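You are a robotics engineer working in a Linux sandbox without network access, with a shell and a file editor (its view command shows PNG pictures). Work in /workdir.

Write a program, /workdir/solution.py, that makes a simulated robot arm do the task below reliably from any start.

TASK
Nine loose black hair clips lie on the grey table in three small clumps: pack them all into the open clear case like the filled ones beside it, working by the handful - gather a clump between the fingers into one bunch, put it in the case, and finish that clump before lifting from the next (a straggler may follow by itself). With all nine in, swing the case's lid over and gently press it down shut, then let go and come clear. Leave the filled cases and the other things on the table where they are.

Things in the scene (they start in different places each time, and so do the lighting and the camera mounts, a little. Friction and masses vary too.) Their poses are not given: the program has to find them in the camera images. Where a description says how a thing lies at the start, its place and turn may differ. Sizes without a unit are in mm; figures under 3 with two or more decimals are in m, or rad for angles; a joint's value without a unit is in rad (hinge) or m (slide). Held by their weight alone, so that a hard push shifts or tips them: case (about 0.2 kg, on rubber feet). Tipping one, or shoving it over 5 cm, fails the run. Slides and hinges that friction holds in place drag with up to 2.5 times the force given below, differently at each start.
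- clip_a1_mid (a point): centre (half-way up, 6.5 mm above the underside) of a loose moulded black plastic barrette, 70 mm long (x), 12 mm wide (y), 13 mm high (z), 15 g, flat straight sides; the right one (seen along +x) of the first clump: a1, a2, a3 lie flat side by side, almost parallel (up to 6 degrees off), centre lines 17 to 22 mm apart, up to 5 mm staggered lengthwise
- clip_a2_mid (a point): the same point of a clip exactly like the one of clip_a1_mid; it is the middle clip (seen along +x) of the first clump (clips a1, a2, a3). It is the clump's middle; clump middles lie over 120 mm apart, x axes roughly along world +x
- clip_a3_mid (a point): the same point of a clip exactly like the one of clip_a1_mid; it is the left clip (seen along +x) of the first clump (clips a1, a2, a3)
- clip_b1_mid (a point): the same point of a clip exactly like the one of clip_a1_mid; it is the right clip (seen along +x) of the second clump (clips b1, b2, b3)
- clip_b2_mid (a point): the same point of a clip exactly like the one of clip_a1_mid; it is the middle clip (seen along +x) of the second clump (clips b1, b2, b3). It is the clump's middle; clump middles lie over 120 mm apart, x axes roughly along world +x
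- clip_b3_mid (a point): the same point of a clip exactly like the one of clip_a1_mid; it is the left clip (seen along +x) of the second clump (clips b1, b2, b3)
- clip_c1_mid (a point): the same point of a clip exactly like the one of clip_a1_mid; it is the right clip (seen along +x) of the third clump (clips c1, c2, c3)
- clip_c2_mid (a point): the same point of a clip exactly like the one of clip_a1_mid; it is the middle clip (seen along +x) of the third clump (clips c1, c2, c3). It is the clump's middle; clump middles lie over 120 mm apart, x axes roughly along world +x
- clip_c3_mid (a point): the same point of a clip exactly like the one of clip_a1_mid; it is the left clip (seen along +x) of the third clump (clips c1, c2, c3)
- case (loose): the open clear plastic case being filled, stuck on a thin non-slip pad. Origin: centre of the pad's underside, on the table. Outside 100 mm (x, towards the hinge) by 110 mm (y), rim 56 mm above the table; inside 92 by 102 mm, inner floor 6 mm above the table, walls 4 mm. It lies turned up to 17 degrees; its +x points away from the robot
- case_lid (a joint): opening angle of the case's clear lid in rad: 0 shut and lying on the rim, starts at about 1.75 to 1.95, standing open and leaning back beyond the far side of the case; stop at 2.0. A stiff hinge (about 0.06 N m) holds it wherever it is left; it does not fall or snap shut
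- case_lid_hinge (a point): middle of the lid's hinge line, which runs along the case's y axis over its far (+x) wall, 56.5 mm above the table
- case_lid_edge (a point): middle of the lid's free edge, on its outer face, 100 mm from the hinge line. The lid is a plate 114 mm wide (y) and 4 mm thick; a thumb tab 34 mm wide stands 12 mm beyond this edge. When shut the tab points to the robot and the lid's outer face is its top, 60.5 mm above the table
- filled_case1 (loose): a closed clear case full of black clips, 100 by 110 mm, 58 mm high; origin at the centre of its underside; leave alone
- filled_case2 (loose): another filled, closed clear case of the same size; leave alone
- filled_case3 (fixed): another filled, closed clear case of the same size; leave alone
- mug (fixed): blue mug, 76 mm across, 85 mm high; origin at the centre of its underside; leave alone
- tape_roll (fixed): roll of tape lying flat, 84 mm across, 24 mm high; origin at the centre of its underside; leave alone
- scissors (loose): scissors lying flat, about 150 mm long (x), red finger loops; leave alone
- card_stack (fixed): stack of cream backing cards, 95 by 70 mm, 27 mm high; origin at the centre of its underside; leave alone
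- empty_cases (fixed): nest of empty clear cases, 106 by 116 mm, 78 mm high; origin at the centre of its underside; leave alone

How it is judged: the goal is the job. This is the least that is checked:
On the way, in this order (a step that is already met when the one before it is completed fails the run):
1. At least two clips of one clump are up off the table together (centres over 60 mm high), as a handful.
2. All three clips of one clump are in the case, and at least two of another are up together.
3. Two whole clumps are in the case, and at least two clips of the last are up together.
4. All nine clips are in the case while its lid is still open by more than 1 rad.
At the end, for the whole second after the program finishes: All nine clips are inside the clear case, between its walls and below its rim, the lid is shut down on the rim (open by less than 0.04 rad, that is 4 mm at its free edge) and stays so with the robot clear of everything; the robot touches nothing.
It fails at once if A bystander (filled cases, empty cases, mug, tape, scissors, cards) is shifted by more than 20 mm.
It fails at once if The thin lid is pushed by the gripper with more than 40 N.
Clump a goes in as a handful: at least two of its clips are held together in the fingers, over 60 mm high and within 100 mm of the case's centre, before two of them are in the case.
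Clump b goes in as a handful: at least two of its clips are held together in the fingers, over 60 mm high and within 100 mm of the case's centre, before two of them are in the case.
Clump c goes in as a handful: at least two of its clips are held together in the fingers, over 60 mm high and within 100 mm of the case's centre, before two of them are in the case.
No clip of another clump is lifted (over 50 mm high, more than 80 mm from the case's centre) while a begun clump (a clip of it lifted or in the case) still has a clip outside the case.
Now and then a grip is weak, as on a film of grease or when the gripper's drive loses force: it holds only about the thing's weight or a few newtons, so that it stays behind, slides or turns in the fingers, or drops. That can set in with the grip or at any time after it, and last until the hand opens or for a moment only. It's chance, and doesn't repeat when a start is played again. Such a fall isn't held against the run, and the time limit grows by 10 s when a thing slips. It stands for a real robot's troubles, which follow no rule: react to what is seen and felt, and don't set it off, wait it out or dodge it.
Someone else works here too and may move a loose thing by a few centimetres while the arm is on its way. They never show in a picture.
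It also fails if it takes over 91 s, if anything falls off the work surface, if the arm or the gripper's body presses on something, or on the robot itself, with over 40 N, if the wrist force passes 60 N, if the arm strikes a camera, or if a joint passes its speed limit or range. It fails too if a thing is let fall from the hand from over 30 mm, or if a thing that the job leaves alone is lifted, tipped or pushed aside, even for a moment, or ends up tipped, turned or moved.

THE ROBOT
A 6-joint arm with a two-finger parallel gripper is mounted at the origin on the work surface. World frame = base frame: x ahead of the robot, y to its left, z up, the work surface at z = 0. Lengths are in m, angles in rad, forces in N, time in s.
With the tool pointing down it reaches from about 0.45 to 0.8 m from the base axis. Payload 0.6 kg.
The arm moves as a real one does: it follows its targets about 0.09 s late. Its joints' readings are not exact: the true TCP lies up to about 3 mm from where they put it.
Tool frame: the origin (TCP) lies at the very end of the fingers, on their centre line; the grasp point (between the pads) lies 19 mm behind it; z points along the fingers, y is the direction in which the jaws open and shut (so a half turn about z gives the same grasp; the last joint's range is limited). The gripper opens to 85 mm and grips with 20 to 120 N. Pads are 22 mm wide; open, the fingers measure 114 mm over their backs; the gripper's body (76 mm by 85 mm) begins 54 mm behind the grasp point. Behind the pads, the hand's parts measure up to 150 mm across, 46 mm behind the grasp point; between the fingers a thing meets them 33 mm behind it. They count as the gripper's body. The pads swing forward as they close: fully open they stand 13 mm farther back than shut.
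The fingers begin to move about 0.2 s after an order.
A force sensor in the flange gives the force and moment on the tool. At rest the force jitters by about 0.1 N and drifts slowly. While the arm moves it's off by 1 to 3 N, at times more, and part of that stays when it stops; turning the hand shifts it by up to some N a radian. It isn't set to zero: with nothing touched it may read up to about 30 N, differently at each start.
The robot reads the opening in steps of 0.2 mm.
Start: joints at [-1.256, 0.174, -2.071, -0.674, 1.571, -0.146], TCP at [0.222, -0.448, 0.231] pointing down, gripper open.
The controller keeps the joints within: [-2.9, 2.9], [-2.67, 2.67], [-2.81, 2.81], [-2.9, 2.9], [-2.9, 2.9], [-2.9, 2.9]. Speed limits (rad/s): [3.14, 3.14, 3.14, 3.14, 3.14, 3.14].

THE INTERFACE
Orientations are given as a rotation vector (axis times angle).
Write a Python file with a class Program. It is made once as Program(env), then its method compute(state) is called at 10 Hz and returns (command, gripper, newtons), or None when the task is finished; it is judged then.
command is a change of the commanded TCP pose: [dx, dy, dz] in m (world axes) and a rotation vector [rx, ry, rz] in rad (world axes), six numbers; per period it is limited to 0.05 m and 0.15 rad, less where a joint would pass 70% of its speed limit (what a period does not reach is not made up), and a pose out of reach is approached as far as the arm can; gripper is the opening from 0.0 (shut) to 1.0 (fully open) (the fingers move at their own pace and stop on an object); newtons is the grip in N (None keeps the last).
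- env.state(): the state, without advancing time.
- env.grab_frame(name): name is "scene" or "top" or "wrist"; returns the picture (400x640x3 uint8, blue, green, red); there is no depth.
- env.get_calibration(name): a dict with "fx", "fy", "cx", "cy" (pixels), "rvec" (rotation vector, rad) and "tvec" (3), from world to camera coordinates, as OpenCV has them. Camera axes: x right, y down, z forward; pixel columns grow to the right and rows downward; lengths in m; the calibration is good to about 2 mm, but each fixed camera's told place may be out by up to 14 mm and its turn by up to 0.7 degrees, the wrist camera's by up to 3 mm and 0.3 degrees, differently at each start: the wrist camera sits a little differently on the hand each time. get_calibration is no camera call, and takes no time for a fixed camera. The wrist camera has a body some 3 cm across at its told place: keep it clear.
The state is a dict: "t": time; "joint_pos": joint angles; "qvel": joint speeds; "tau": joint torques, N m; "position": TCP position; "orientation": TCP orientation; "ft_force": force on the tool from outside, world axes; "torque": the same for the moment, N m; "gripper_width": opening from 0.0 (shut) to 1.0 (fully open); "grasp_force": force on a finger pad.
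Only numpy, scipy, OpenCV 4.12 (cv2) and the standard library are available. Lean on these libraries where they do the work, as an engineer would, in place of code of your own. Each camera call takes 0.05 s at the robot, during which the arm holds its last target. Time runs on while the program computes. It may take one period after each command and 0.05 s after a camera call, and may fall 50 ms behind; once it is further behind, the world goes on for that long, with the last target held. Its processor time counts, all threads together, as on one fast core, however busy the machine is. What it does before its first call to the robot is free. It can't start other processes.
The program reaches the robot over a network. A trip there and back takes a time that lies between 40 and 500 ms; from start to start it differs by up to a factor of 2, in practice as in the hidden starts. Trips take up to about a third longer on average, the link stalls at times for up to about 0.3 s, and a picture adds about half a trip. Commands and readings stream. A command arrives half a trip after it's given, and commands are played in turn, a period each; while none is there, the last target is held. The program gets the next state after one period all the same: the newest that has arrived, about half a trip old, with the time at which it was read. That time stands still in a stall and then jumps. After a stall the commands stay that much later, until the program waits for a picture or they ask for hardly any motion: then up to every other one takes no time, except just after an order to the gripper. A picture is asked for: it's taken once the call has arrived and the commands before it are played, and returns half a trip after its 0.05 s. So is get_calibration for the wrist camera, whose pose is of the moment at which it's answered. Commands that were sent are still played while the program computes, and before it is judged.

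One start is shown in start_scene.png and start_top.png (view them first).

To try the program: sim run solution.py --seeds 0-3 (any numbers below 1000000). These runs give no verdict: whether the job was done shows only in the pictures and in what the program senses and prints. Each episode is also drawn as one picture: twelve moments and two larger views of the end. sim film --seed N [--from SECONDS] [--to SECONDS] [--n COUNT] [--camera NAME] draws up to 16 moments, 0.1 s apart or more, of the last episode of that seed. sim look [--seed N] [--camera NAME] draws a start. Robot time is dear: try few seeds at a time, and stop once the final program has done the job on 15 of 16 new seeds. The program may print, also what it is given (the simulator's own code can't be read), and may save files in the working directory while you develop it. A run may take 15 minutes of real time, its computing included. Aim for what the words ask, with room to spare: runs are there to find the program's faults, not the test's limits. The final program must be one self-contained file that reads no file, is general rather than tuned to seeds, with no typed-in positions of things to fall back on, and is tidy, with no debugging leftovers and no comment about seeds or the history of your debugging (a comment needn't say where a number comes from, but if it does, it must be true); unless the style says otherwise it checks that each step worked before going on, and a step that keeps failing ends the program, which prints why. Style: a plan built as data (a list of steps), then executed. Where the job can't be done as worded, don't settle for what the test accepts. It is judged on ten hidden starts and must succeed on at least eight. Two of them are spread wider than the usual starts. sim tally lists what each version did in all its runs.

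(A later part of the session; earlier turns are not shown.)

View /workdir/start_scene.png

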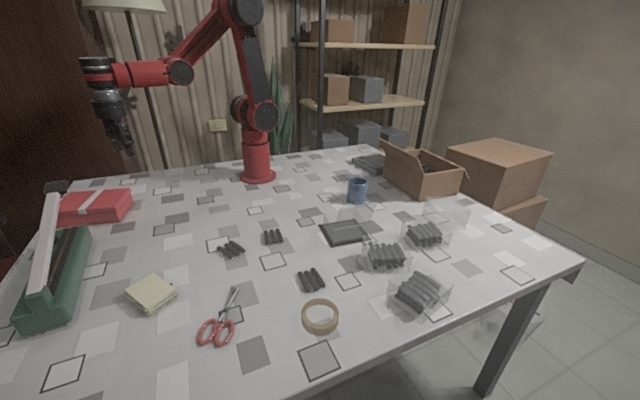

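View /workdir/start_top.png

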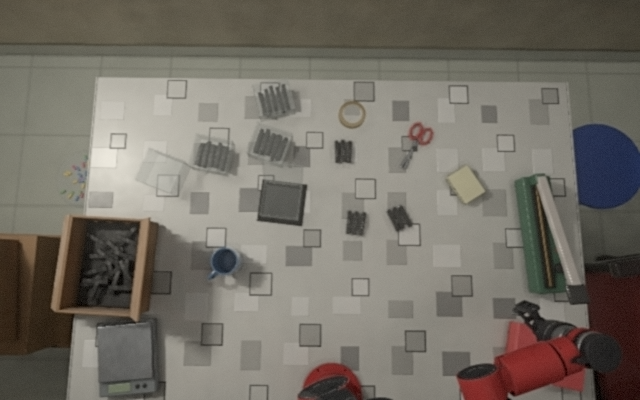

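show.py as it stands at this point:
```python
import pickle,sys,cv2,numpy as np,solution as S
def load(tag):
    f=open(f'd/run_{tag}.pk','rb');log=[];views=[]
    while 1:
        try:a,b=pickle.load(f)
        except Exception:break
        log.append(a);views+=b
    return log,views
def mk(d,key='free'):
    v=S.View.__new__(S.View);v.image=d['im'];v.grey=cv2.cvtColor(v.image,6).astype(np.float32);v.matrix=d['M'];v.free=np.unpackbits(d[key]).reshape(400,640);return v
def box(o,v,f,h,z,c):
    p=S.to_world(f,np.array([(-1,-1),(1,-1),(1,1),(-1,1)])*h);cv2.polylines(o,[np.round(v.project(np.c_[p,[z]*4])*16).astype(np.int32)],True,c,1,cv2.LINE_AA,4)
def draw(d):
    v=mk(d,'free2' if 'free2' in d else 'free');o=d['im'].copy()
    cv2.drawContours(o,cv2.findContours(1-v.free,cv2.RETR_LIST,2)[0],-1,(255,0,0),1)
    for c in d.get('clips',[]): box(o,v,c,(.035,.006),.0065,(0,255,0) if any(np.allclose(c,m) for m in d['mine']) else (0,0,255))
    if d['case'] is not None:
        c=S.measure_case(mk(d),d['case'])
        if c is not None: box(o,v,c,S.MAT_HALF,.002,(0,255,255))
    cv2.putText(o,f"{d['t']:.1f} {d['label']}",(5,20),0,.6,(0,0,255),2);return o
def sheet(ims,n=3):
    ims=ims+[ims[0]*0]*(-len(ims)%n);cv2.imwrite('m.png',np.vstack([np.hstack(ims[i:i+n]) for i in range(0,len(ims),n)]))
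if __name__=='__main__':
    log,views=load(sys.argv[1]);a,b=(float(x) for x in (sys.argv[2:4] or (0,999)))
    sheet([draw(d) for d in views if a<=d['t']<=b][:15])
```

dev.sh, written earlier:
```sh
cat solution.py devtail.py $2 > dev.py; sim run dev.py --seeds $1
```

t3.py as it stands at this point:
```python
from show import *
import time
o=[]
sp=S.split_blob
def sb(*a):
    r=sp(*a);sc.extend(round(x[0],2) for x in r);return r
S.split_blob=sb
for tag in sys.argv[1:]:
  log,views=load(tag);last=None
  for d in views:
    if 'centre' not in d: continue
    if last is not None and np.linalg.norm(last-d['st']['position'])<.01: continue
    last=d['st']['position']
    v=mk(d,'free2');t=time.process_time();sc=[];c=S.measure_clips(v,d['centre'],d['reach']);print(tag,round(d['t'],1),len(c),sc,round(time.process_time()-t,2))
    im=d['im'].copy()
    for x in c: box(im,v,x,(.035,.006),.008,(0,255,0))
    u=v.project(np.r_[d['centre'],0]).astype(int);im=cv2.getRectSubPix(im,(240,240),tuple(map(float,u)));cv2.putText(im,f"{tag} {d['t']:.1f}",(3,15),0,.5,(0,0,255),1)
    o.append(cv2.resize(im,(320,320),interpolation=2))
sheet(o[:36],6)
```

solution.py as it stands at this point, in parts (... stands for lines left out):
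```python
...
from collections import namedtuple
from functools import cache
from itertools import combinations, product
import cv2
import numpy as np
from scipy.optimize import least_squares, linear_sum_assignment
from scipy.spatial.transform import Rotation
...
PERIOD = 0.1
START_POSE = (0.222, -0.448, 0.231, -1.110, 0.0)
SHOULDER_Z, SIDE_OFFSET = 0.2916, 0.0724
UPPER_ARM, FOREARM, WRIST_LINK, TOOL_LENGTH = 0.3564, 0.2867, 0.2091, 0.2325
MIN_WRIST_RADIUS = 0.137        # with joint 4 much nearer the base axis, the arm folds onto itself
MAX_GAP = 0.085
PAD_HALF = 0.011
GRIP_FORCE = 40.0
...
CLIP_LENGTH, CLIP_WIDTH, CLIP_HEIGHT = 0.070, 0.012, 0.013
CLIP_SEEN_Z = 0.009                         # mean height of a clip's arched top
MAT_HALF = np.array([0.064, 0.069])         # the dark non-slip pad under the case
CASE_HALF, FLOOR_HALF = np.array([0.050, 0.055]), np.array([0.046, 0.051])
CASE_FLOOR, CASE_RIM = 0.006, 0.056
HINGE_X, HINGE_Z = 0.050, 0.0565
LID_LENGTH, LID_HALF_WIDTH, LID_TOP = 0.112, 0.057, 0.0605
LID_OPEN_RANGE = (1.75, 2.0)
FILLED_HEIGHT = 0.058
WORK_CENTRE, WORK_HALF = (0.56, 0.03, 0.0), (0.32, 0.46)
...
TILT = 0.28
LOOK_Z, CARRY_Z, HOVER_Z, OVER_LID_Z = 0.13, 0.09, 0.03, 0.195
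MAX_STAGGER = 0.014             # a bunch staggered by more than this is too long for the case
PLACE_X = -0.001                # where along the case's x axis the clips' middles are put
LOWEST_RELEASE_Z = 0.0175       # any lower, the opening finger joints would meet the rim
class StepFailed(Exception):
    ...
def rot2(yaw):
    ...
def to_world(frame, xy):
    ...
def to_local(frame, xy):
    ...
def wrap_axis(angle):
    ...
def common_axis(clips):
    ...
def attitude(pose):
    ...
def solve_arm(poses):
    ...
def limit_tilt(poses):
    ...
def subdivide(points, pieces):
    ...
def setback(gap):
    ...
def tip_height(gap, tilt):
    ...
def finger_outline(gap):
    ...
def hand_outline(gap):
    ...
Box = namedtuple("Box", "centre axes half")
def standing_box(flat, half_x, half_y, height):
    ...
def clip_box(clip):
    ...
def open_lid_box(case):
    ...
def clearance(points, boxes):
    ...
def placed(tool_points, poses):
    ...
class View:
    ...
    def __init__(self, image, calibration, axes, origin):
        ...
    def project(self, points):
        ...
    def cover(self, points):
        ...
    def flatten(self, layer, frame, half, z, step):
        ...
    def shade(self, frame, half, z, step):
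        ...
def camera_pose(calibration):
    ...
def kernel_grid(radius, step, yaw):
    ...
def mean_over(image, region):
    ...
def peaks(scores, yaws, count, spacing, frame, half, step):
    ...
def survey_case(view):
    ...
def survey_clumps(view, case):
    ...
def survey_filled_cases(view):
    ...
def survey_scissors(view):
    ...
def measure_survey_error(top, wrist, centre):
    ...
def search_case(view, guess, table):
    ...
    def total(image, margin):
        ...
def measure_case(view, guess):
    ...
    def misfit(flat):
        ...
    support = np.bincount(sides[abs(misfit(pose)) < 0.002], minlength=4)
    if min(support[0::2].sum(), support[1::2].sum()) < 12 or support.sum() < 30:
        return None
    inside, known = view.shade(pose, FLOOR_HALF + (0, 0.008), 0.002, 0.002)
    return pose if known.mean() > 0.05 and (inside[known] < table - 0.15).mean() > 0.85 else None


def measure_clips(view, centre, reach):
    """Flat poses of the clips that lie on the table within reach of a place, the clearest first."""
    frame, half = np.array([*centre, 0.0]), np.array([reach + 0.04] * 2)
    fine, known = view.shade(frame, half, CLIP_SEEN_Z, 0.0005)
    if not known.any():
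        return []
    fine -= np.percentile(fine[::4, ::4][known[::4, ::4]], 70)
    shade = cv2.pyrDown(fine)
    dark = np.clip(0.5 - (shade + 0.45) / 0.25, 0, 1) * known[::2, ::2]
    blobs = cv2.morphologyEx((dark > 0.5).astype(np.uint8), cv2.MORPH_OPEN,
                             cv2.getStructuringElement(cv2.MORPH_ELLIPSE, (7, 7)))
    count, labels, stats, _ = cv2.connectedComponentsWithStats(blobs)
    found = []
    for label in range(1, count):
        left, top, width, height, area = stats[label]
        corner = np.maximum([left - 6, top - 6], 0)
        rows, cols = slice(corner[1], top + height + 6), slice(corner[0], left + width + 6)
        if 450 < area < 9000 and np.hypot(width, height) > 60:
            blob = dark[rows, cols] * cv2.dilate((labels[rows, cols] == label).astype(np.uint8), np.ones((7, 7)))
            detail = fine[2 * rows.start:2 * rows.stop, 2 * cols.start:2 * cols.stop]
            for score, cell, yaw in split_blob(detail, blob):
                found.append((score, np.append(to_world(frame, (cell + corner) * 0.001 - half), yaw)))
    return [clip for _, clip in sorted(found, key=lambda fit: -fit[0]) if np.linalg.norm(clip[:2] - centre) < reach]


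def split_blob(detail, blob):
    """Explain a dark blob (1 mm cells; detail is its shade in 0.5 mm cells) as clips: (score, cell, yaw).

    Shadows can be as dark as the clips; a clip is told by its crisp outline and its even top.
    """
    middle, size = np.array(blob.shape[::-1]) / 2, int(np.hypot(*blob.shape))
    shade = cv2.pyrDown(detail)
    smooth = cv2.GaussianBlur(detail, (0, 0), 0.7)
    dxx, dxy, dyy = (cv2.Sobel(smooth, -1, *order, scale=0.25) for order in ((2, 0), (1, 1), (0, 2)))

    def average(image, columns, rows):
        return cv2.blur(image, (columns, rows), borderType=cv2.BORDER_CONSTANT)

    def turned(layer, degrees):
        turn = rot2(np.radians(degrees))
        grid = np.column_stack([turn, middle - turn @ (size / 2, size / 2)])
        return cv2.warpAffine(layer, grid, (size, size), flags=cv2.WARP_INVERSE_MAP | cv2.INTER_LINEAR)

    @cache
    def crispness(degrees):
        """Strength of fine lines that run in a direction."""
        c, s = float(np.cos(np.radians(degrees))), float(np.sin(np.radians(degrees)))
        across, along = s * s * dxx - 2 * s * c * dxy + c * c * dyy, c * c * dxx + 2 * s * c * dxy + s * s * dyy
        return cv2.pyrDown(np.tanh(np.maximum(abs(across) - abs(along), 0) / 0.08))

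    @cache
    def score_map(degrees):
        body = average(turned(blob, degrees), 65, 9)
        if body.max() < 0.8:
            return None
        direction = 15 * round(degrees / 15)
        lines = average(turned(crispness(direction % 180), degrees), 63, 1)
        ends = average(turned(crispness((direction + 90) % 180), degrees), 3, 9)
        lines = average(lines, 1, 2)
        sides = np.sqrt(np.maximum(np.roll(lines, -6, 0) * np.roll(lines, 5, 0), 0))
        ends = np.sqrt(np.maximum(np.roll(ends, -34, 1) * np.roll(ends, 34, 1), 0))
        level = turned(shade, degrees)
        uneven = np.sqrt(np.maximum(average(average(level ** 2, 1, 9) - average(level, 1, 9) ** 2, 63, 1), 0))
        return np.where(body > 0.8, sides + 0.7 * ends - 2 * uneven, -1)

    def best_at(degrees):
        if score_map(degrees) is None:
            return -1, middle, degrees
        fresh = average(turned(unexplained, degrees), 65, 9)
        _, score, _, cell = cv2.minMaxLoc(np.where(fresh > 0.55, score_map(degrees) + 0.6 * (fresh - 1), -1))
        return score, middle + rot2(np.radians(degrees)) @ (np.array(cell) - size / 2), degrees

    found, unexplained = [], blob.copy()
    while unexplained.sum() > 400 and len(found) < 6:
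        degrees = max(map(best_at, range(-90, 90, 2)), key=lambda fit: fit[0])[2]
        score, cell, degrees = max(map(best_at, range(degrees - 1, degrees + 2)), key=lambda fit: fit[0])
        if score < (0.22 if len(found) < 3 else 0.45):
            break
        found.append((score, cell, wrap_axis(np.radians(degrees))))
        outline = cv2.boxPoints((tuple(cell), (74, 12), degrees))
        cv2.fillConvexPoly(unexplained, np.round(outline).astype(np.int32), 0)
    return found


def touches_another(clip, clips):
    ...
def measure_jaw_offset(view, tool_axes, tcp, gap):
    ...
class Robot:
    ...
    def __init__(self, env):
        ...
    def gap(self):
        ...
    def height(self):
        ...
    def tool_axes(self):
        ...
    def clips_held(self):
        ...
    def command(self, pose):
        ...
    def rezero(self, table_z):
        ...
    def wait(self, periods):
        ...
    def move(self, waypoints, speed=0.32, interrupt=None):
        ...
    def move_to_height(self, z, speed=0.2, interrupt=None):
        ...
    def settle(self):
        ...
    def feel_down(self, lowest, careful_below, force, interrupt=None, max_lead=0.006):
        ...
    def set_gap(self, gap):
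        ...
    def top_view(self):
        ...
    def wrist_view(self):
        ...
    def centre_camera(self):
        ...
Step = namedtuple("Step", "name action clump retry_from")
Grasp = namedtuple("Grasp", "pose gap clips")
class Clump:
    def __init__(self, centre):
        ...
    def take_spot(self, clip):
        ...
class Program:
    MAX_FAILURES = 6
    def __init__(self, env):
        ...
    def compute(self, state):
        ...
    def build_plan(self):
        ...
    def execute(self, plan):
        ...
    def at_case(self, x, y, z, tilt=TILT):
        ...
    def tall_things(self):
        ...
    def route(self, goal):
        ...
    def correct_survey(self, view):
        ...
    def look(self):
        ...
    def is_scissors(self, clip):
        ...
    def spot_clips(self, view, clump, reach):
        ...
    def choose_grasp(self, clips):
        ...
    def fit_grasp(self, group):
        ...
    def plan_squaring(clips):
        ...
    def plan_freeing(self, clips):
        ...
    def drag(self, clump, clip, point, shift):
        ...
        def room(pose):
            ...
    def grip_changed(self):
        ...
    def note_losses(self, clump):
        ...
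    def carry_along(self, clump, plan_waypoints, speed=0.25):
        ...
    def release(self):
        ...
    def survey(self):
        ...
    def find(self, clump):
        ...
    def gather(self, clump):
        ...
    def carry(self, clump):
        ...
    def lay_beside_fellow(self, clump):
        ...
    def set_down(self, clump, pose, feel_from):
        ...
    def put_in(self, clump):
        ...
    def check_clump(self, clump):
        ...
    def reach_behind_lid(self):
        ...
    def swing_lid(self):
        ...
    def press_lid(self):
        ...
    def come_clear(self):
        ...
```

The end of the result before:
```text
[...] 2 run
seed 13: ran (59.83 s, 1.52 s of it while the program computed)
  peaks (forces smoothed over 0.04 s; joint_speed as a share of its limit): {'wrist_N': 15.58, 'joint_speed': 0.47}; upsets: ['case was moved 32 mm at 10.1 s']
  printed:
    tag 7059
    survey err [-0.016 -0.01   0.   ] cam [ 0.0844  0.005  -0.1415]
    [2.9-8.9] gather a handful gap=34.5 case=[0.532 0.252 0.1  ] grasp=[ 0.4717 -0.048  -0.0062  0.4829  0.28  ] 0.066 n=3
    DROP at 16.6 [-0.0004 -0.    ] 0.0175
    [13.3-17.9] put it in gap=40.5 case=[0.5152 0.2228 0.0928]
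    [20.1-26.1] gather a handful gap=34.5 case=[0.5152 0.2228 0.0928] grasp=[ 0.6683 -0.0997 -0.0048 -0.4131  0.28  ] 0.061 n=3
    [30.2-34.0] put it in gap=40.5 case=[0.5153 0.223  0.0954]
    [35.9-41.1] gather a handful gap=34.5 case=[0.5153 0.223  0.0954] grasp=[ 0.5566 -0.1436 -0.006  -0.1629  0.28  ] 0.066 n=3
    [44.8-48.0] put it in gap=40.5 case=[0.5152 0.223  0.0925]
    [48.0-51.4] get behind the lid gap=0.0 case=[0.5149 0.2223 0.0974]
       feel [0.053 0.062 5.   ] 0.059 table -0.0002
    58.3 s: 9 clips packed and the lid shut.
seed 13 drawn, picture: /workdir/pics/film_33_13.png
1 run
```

```bash
cd /workdir; python3 - <<'E'
from show import *
sheet([draw(d) for d in load(6984)[1] if 12<d['t']<23][:6]+[draw(d) for d in load(4062)[1] if d['label'][:3]=='fin' and np.linalg.norm(d['st']['position'][:2]-d['case'][:2])<.05 and d['st']['position'][2]<.15])
E
```

View /workdir/m.png

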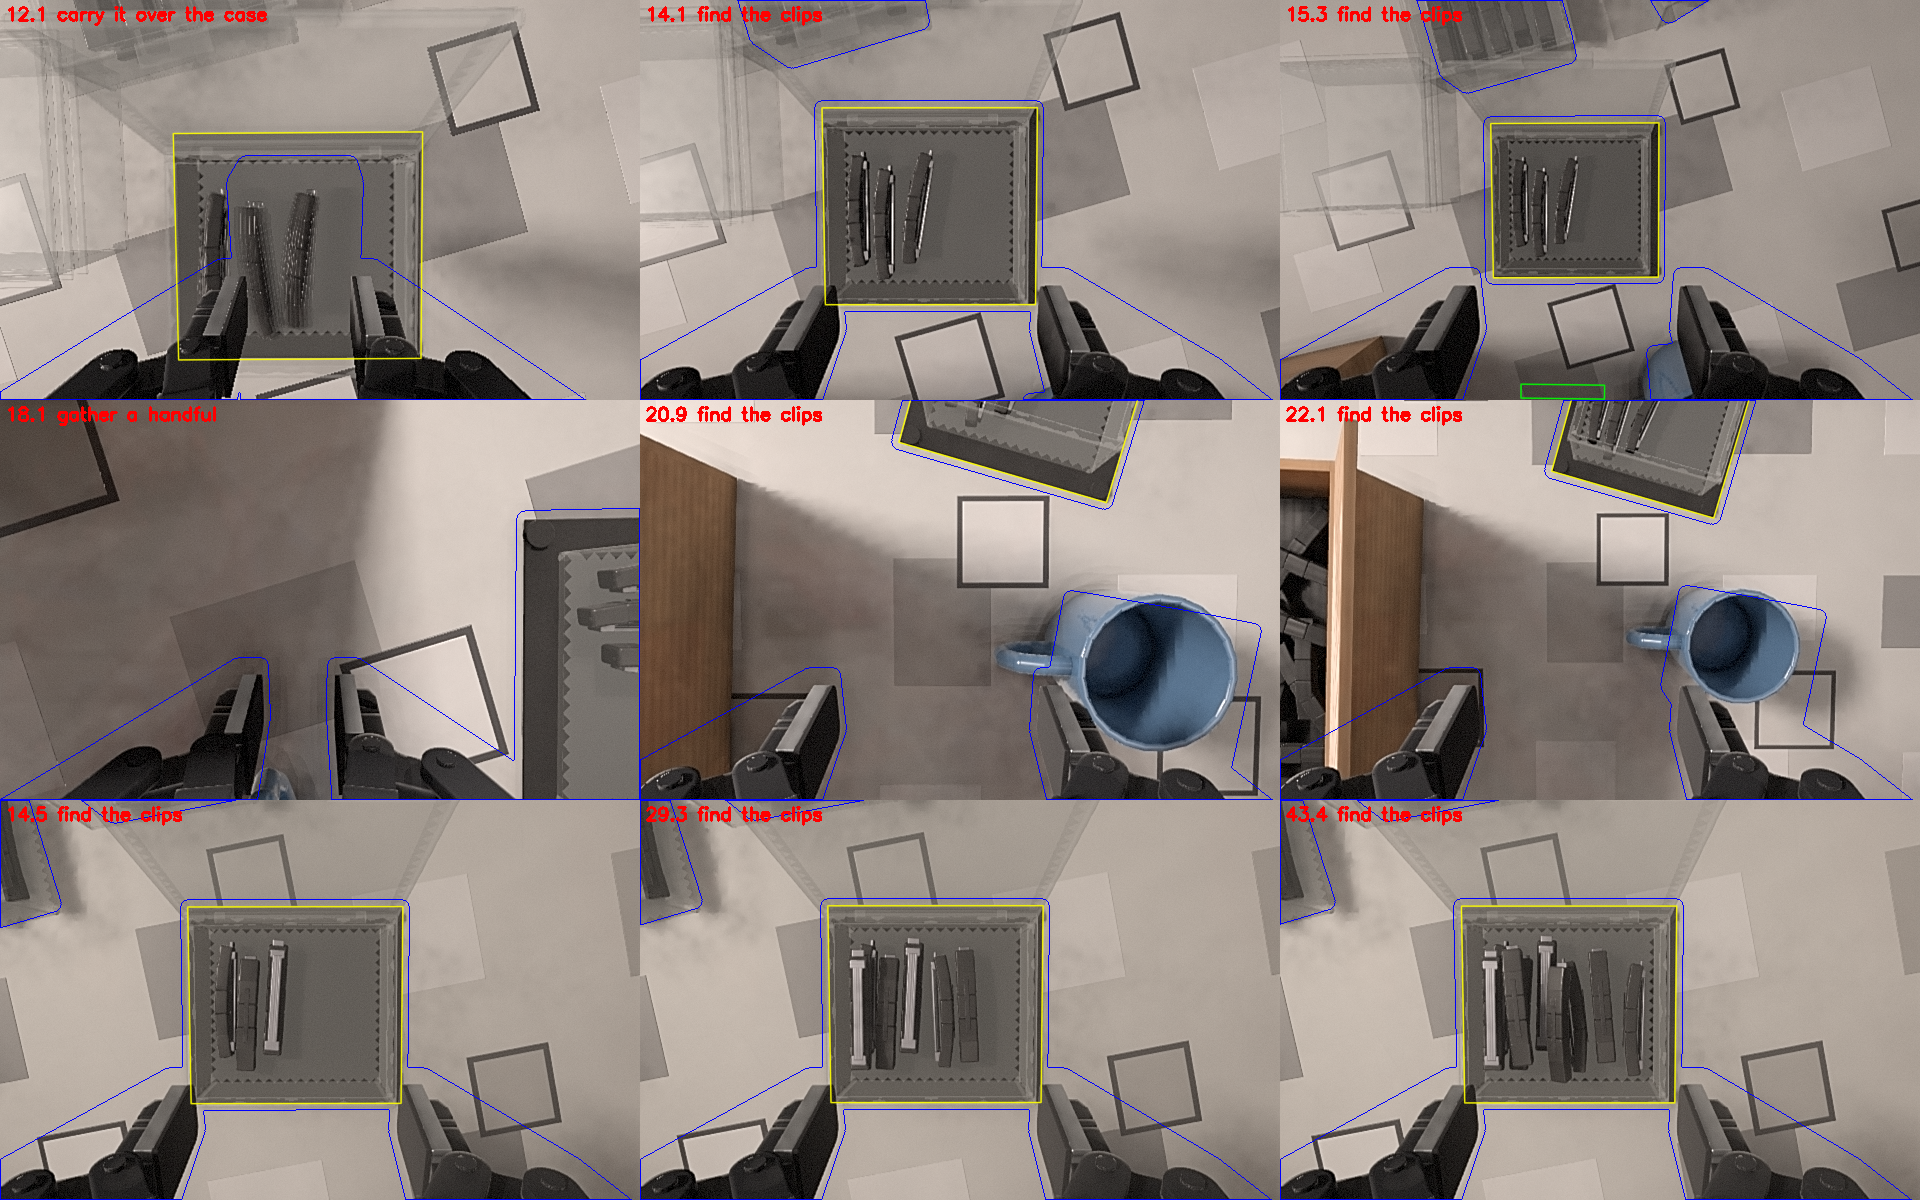

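```bash
cd /workdir; cat > collect2.py <<'E'

_Q=Program
class Program(_Q):
    def execute(s,plan):
        yield from s.survey(); r=s.robot
        for i,c in enumerate(s.clumps):
            yield from s.find(c); yield from s.gather(c); yield from r.move_to_height(CARRY_Z)
            p=r.pose.copy(); d=rot2(p[3])@(0,1.)
            yield from r.move([p-(*(d*.06),0,0,0)])
            n=0
            for cmd in r.move([p+(*(d*.10),0,0,0)],.25):
                n+=1
                if n==1+i%2: r.gap_order=.038
                yield cmd
            s.held=0;r.gap_order=.07;c.spots=[p[:2]+d*.02]*3
            for z,dx in ((LOOK_Z,.02),(.05,.01),(.21,.02)):
                yield from r.move([(*(c.spots[0]-(dx,0)),z,0,TILT)]);v,_=yield from s.look();sp=list(c.spots);s.spot_clips(v,c,.09);c.spots=sp
        yield from r.wait(1)
E
bash dev.sh 15,7,44 collect2.py | grep -E "tag|seed|rror"
```

```text
seed 15: ran (43.09 s, 2.27 s of it while the program computed)
    tag 6440
seed 7: ran (40.96 s, 2.04 s of it while the program computed)
    tag 5097
seed 44: ran (43.43 s, 2.8 s of it while the program computed)
    tag 6846
seed 7 drawn, picture: /workdir/pics/film_36_7.png
seed 15 drawn, picture: /workdir/pics/film_36_15.png
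seed 44 drawn, picture: /workdir/pics/film_36_44.png
```

```bash
cd /workdir; cat > t6.py <<'E'
from show import *
o=[];sp=S.split_blob
def sb(*a):
    r=sp(*a);sc.extend(round(x[0],2) for x in r);return r
S.split_blob=sb
for tag in (6440,5097,6846):
  V=load(tag)[1][1:]
  for i,d in enumerate(V):
    if i%5<2:continue
    v=mk(d,'free2');sc=[];c=S.measure_clips(v,d['centre'],.12);print(tag,round(d['t'],1),len(c),sc)
    im=d['im'].copy()
    if len(sys.argv)>1:
      for x in c: box(im,v,x,(.035,.006),.008,(0,255,0))
    u=v.project(np.r_[d['centre'],0]);n=(280,380,220)[i%5-2];im=cv2.getRectSubPix(im,(n,n),(float(u[0]),float(min(u[1],210))));im=cv2.resize(im,(320,320),interpolation=2);cv2.putText(im,f"{tag} {d['t']:.1f}",(3,15),0,.5,(0,0,255),1)
    o.append(im)
sheet(o[:36],6)
E
python3 t6.py
```

View /workdir/m.png

```text
6440 12.8 3 [0.6, 0.58, 0.5, 0.59, 0.5, 0.57]
6440 14.0 3 [0.68, 0.67, 0.57, 0.65, 0.47, 0.59]
6440 15.5 3 [0.53, 0.49, 0.47, 0.54, 0.41, 0.54]
6440 25.6 6 [0.76, 0.59, 0.49, 0.7, 0.68, 0.68, 0.43, 0.44, 0.38, 0.33]
6440 26.9 6 [0.8, 0.74, 0.57, 0.73, 0.69, 0.76, 0.42, 0.3]
6440 28.7 6 [0.64, 0.42, 0.38, 0.61, 0.57, 0.58, 0.46, 0.39, 0.41, 0.33]
6440 38.8 4 [0.59, 0.58, 0.53, 0.62]
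6440 40.0 3 [0.68, 0.53, 0.55]
6440 41.5 5 [0.51, 0.39, 0.45, 0.69, 0.57]
5097 11.4 5 [0.66, 0.72, 0.35, 0.82, 0.26]
5097 12.7 4 [0.77, 0.34, 0.94, 0.28]
5097 14.3 3 [0.48, 0.42, 0.36, 0.55, 0.69, 0.71]
5097 24.3 3 [0.52, 0.5, 0.49]
5097 25.4 3 [0.57, 0.46, 0.46]
5097 27.0 6 [0.45, 0.4, 0.28, 0.46, 0.69, 0.66, 0.27, 0.73]
5097 36.8 3 [0.49, 0.48, 0.68, 0.49]
5097 37.9 1 [0.72]
5097 39.4 3 [0.53, 0.43, 0.63, 0.44]
6846 12.8 4 [0.84, 0.64, 0.61, 0.5, 0.57, 0.3]
6846 14.2 4 [0.79, 0.72, 0.73, 0.48, 0.64, 0.29]
6846 15.9 3 [0.72, 0.56, 0.54, 0.47, 0.29]
6846 26.2 6 [0.37, 0.83, 0.69, 0.52, 0.47, 0.39, 0.29]
6846 27.5 5 [0.79, 0.73, 0.56, 0.54, 0.51]
6846 29.1 5 [0.36, 0.65, 0.55, 0.35, 0.38, 0.31]
6846 39.1 2 [0.64, 0.36]
6846 40.3 2 [0.28, 0.25]
6846 41.9 3 [0.3, 0.57, 0.38, 0.34, 0.4]
```

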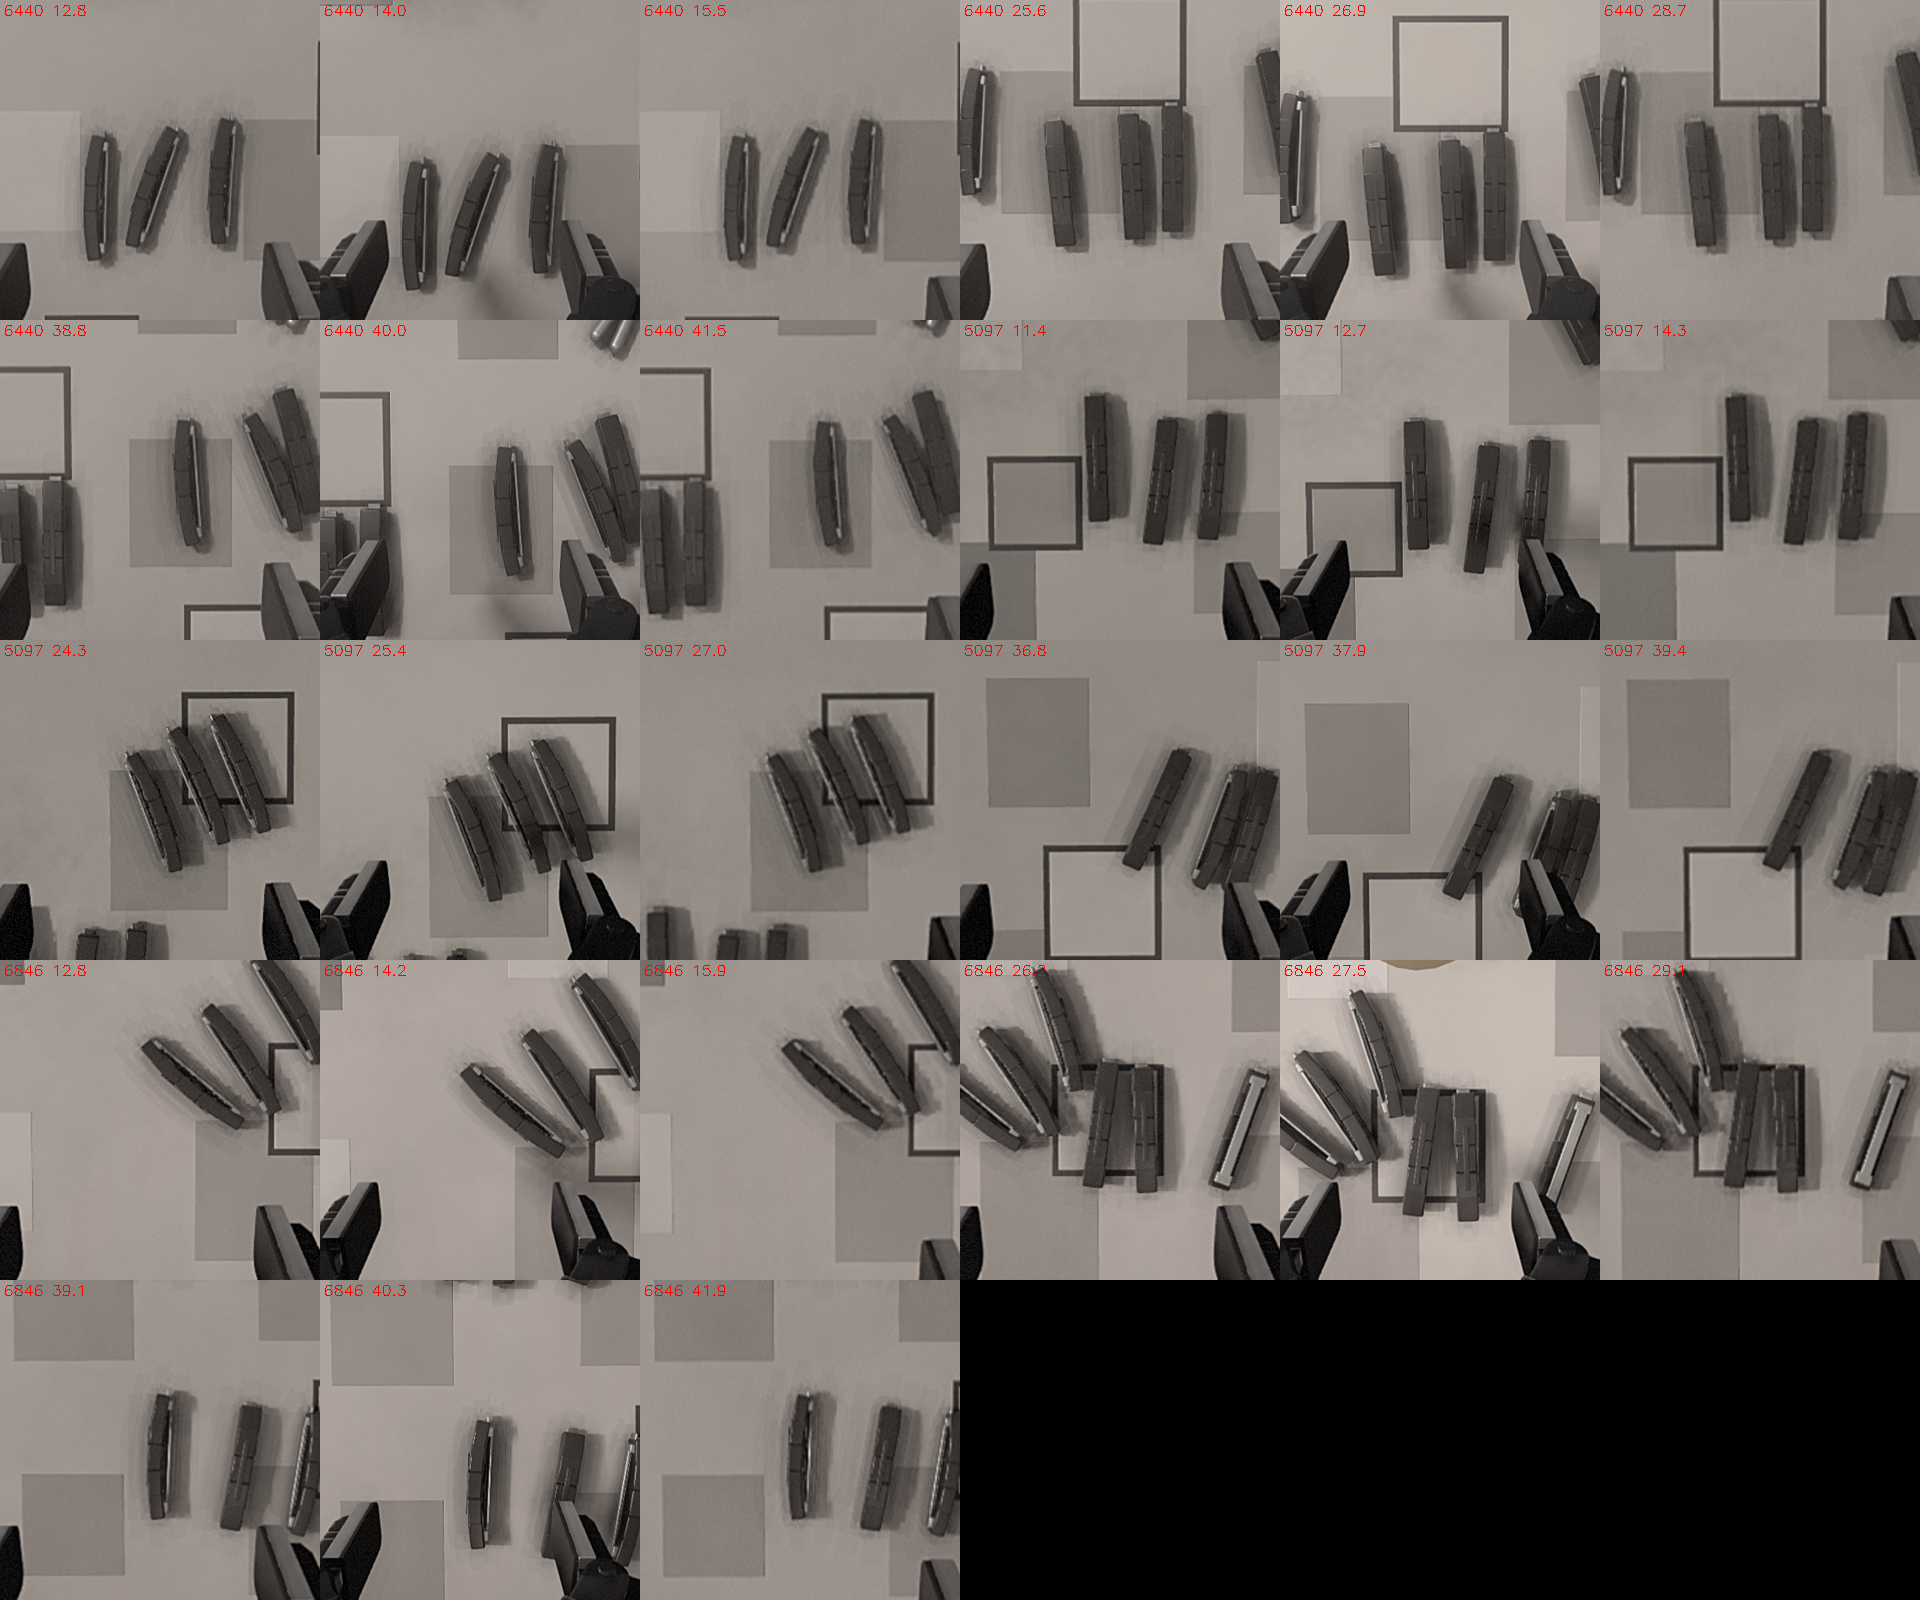

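```bash
cd /workdir; python3 - <<'E'
s=open('solution.py').read()
def rep(a,b):
    global s
    assert s.count(a)==1,(s.count(a),a)
    s=s.replace(a,b)
rep("""    shade = cv2.pyrDown(fine)
    dark = np.clip(0.5 - (shade + 0.45) / 0.25, 0, 1) * known[::2, ::2]
    blobs = cv2.morphologyEx((dark > 0.5).astype(np.uint8), cv2.MORPH_OPEN,
                             cv2.getStructuringElement(cv2.MORPH_ELLIPSE, (7, 7)))
""","""    fine = np.where(known, fine, cv2.blur(fine * known, (25, 25)) / (cv2.blur(np.float32(known), (25, 25)) + 1e-6))
    dark = np.clip(0.5 - (without_spring(cv2.pyrDown(fine)) + 0.45) / 0.25, 0, 1) * known[::2, ::2]
    blobs = cv2.morphologyEx((dark > 0.5).astype(np.uint8), cv2.MORPH_OPEN, disc(7))
""")
rep('''def measure_clips(''','''def disc(size):
    return cv2.getStructuringElement(cv2.MORPH_ELLIPSE, (size, size))


def without_spring(shade):
    """A picture (1 mm cells) without bright strips as narrow as the spring that a tumbled clip shows."""
    return cv2.morphologyEx(shade, cv2.MORPH_OPEN, disc(9))


def measure_clips(''')
rep("""    shade = cv2.pyrDown(detail)
""","""    shade = cv2.pyrDown(detail)
    plain = without_spring(shade)
""")
rep("""        level = turned(shade, degrees)
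        uneven = np.sqrt(np.maximum(average(average(level ** 2, 1, 9) - average(level, 1, 9) ** 2, 63, 1), 0))
""","""        uneven = np.minimum(unevenness(turned(shade, degrees)), unevenness(turned(plain, degrees)) + 0.1)
""")
rep("""    @cache
    def crispness""","""    def unevenness(level):
        return np.sqrt(np.maximum(average(average(level ** 2, 1, 9) - average(level, 1, 9) ** 2, 63, 1), 0))

    @cache
    def crispness""")
open('solution.py','w').write(s)
E
python3 t6.py 1; mv m.png m1.png; python3 t3.py 7961 3762 3098 6496 1919 4287 3030 5739 5821 8260 5207 4716 6984 7059| awk '$3!=3'
```

View /workdir/m1.png

```text
6440 12.8 3 [0.58, 0.5, 0.45, 0.61, 0.59, 0.51]
6440 14.0 3 [0.65, 0.45, 0.35, 0.63, 0.59, 0.47]
6440 15.5 3 [0.53, 0.49, 0.47, 0.54, 0.54, 0.42]
6440 25.6 6 [0.76, 0.59, 0.49, 0.69, 0.67, 0.68, 0.46, 0.45, 0.39, 0.34]
6440 26.9 7 [0.8, 0.74, 0.57, 0.8, 0.72, 0.78, 0.44, 0.32, 0.22]
6440 28.7 6 [0.64, 0.42, 0.38, 0.61, 0.57, 0.58, 0.47, 0.43, 0.41, 0.33]
6440 38.8 4 [0.58, 0.57, 0.53, 0.63]
6440 40.0 3 [0.65, 0.43, 0.55]
6440 41.5 5 [0.51, 0.4, 0.45, 0.68, 0.57]
5097 11.4 5 [0.34, 0.73, 0.63, 0.35, 0.83, 0.26]
5097 12.7 4 [0.78, 0.34, 0.94, 0.28]
5097 14.3 3 [0.49, 0.41, 0.36, 0.67, 0.56, 0.7]
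5097 24.3 3 [0.52, 0.51, 0.5, 0.25]
5097 25.4 3 [0.57, 0.46, 0.38]
5097 27.0 5 [0.46, 0.45, 0.39, 0.69, 0.66, 0.28, 0.59]
5097 36.8 3 [0.5, 0.32, 0.7, 0.53]
5097 37.9 1 [0.69]
5097 39.4 3 [0.52, 0.43, 0.65, 0.44]
6846 12.8 4 [0.85, 0.64, 0.62, 0.49, 0.57, 0.31]
6846 14.2 4 [0.81, 0.73, 0.72, 0.48, 0.62, 0.29]
6846 15.9 4 [0.71, 0.56, 0.54, 0.46, 0.49, 0.27]
6846 26.2 5 [0.67, 0.83, 0.7, 0.52, 0.47]
6846 27.5 5 [0.79, 0.72, 0.56, 0.55, 0.52]
6846 29.1 4 [0.63, 0.37, 0.26, 0.65, 0.56, 0.39]
6846 39.1 2 [0.64, 0.37]
6846 40.3 2 [0.29, 0.25]
6846 41.9 3 [0.33, 0.36, 0.57, 0.38, 0.36, 0.4]
3098 2.8 4 [0.54, 0.53, 0.5, 0.75, 0.75, 0.7] 0.22
3098 4.4 4 [0.7, 0.68, 0.85, 0.79, 0.77, 0.49] 0.21
3098 18.2 4 [0.74, 0.65, 0.57, 0.76, 0.7, 0.58] 0.23
1919 18.4 4 [0.41, 0.28, 0.25, 0.87, 0.81, 0.73, 0.52] 0.25
1919 19.9 4 [0.94, 0.88, 0.85, 0.52] 0.2
1919 34.8 4 [0.25, 0.81, 0.58, 0.57] 0.26
5821 2.6 4 [0.73, 0.71, 0.6, 0.47] 0.14
5821 4.1 4 [0.9, 0.8, 0.8, 0.6] 0.14
8260 3.4 5 [0.71, 0.68, 0.63, 0.84, 0.75, 0.69] 0.21
8260 4.8 4 [0.84, 0.55, 0.3, 0.87, 0.85, 0.77] 0.21
4716 3.1 4 [0.78, 0.75, 0.69, 0.46] 0.12
6984 4.5 4 [0.9, 0.81, 0.66, 0.47] 0.12
6984 14.1 0 [] 0.01
6984 15.3 0 [] 0.11
6984 18.1 0 [] 0.01
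6984 20.9 0 [] 0.01
6984 22.1 0 [] 0.01
6984 23.3 0 [] 0.01
6984 24.5 0 [] 0.01
6984 25.5 0 [] 0.01
6984 26.7 0 [] 0.01
6984 27.9 0 [] 0.01
6984 29.0 0 [] 0.01
6984 30.1 0 [] 0.01
6984 31.2 0 [] 0.01
6984 32.4 0 [] 0.01
6984 33.5 0 [] 0.01
```

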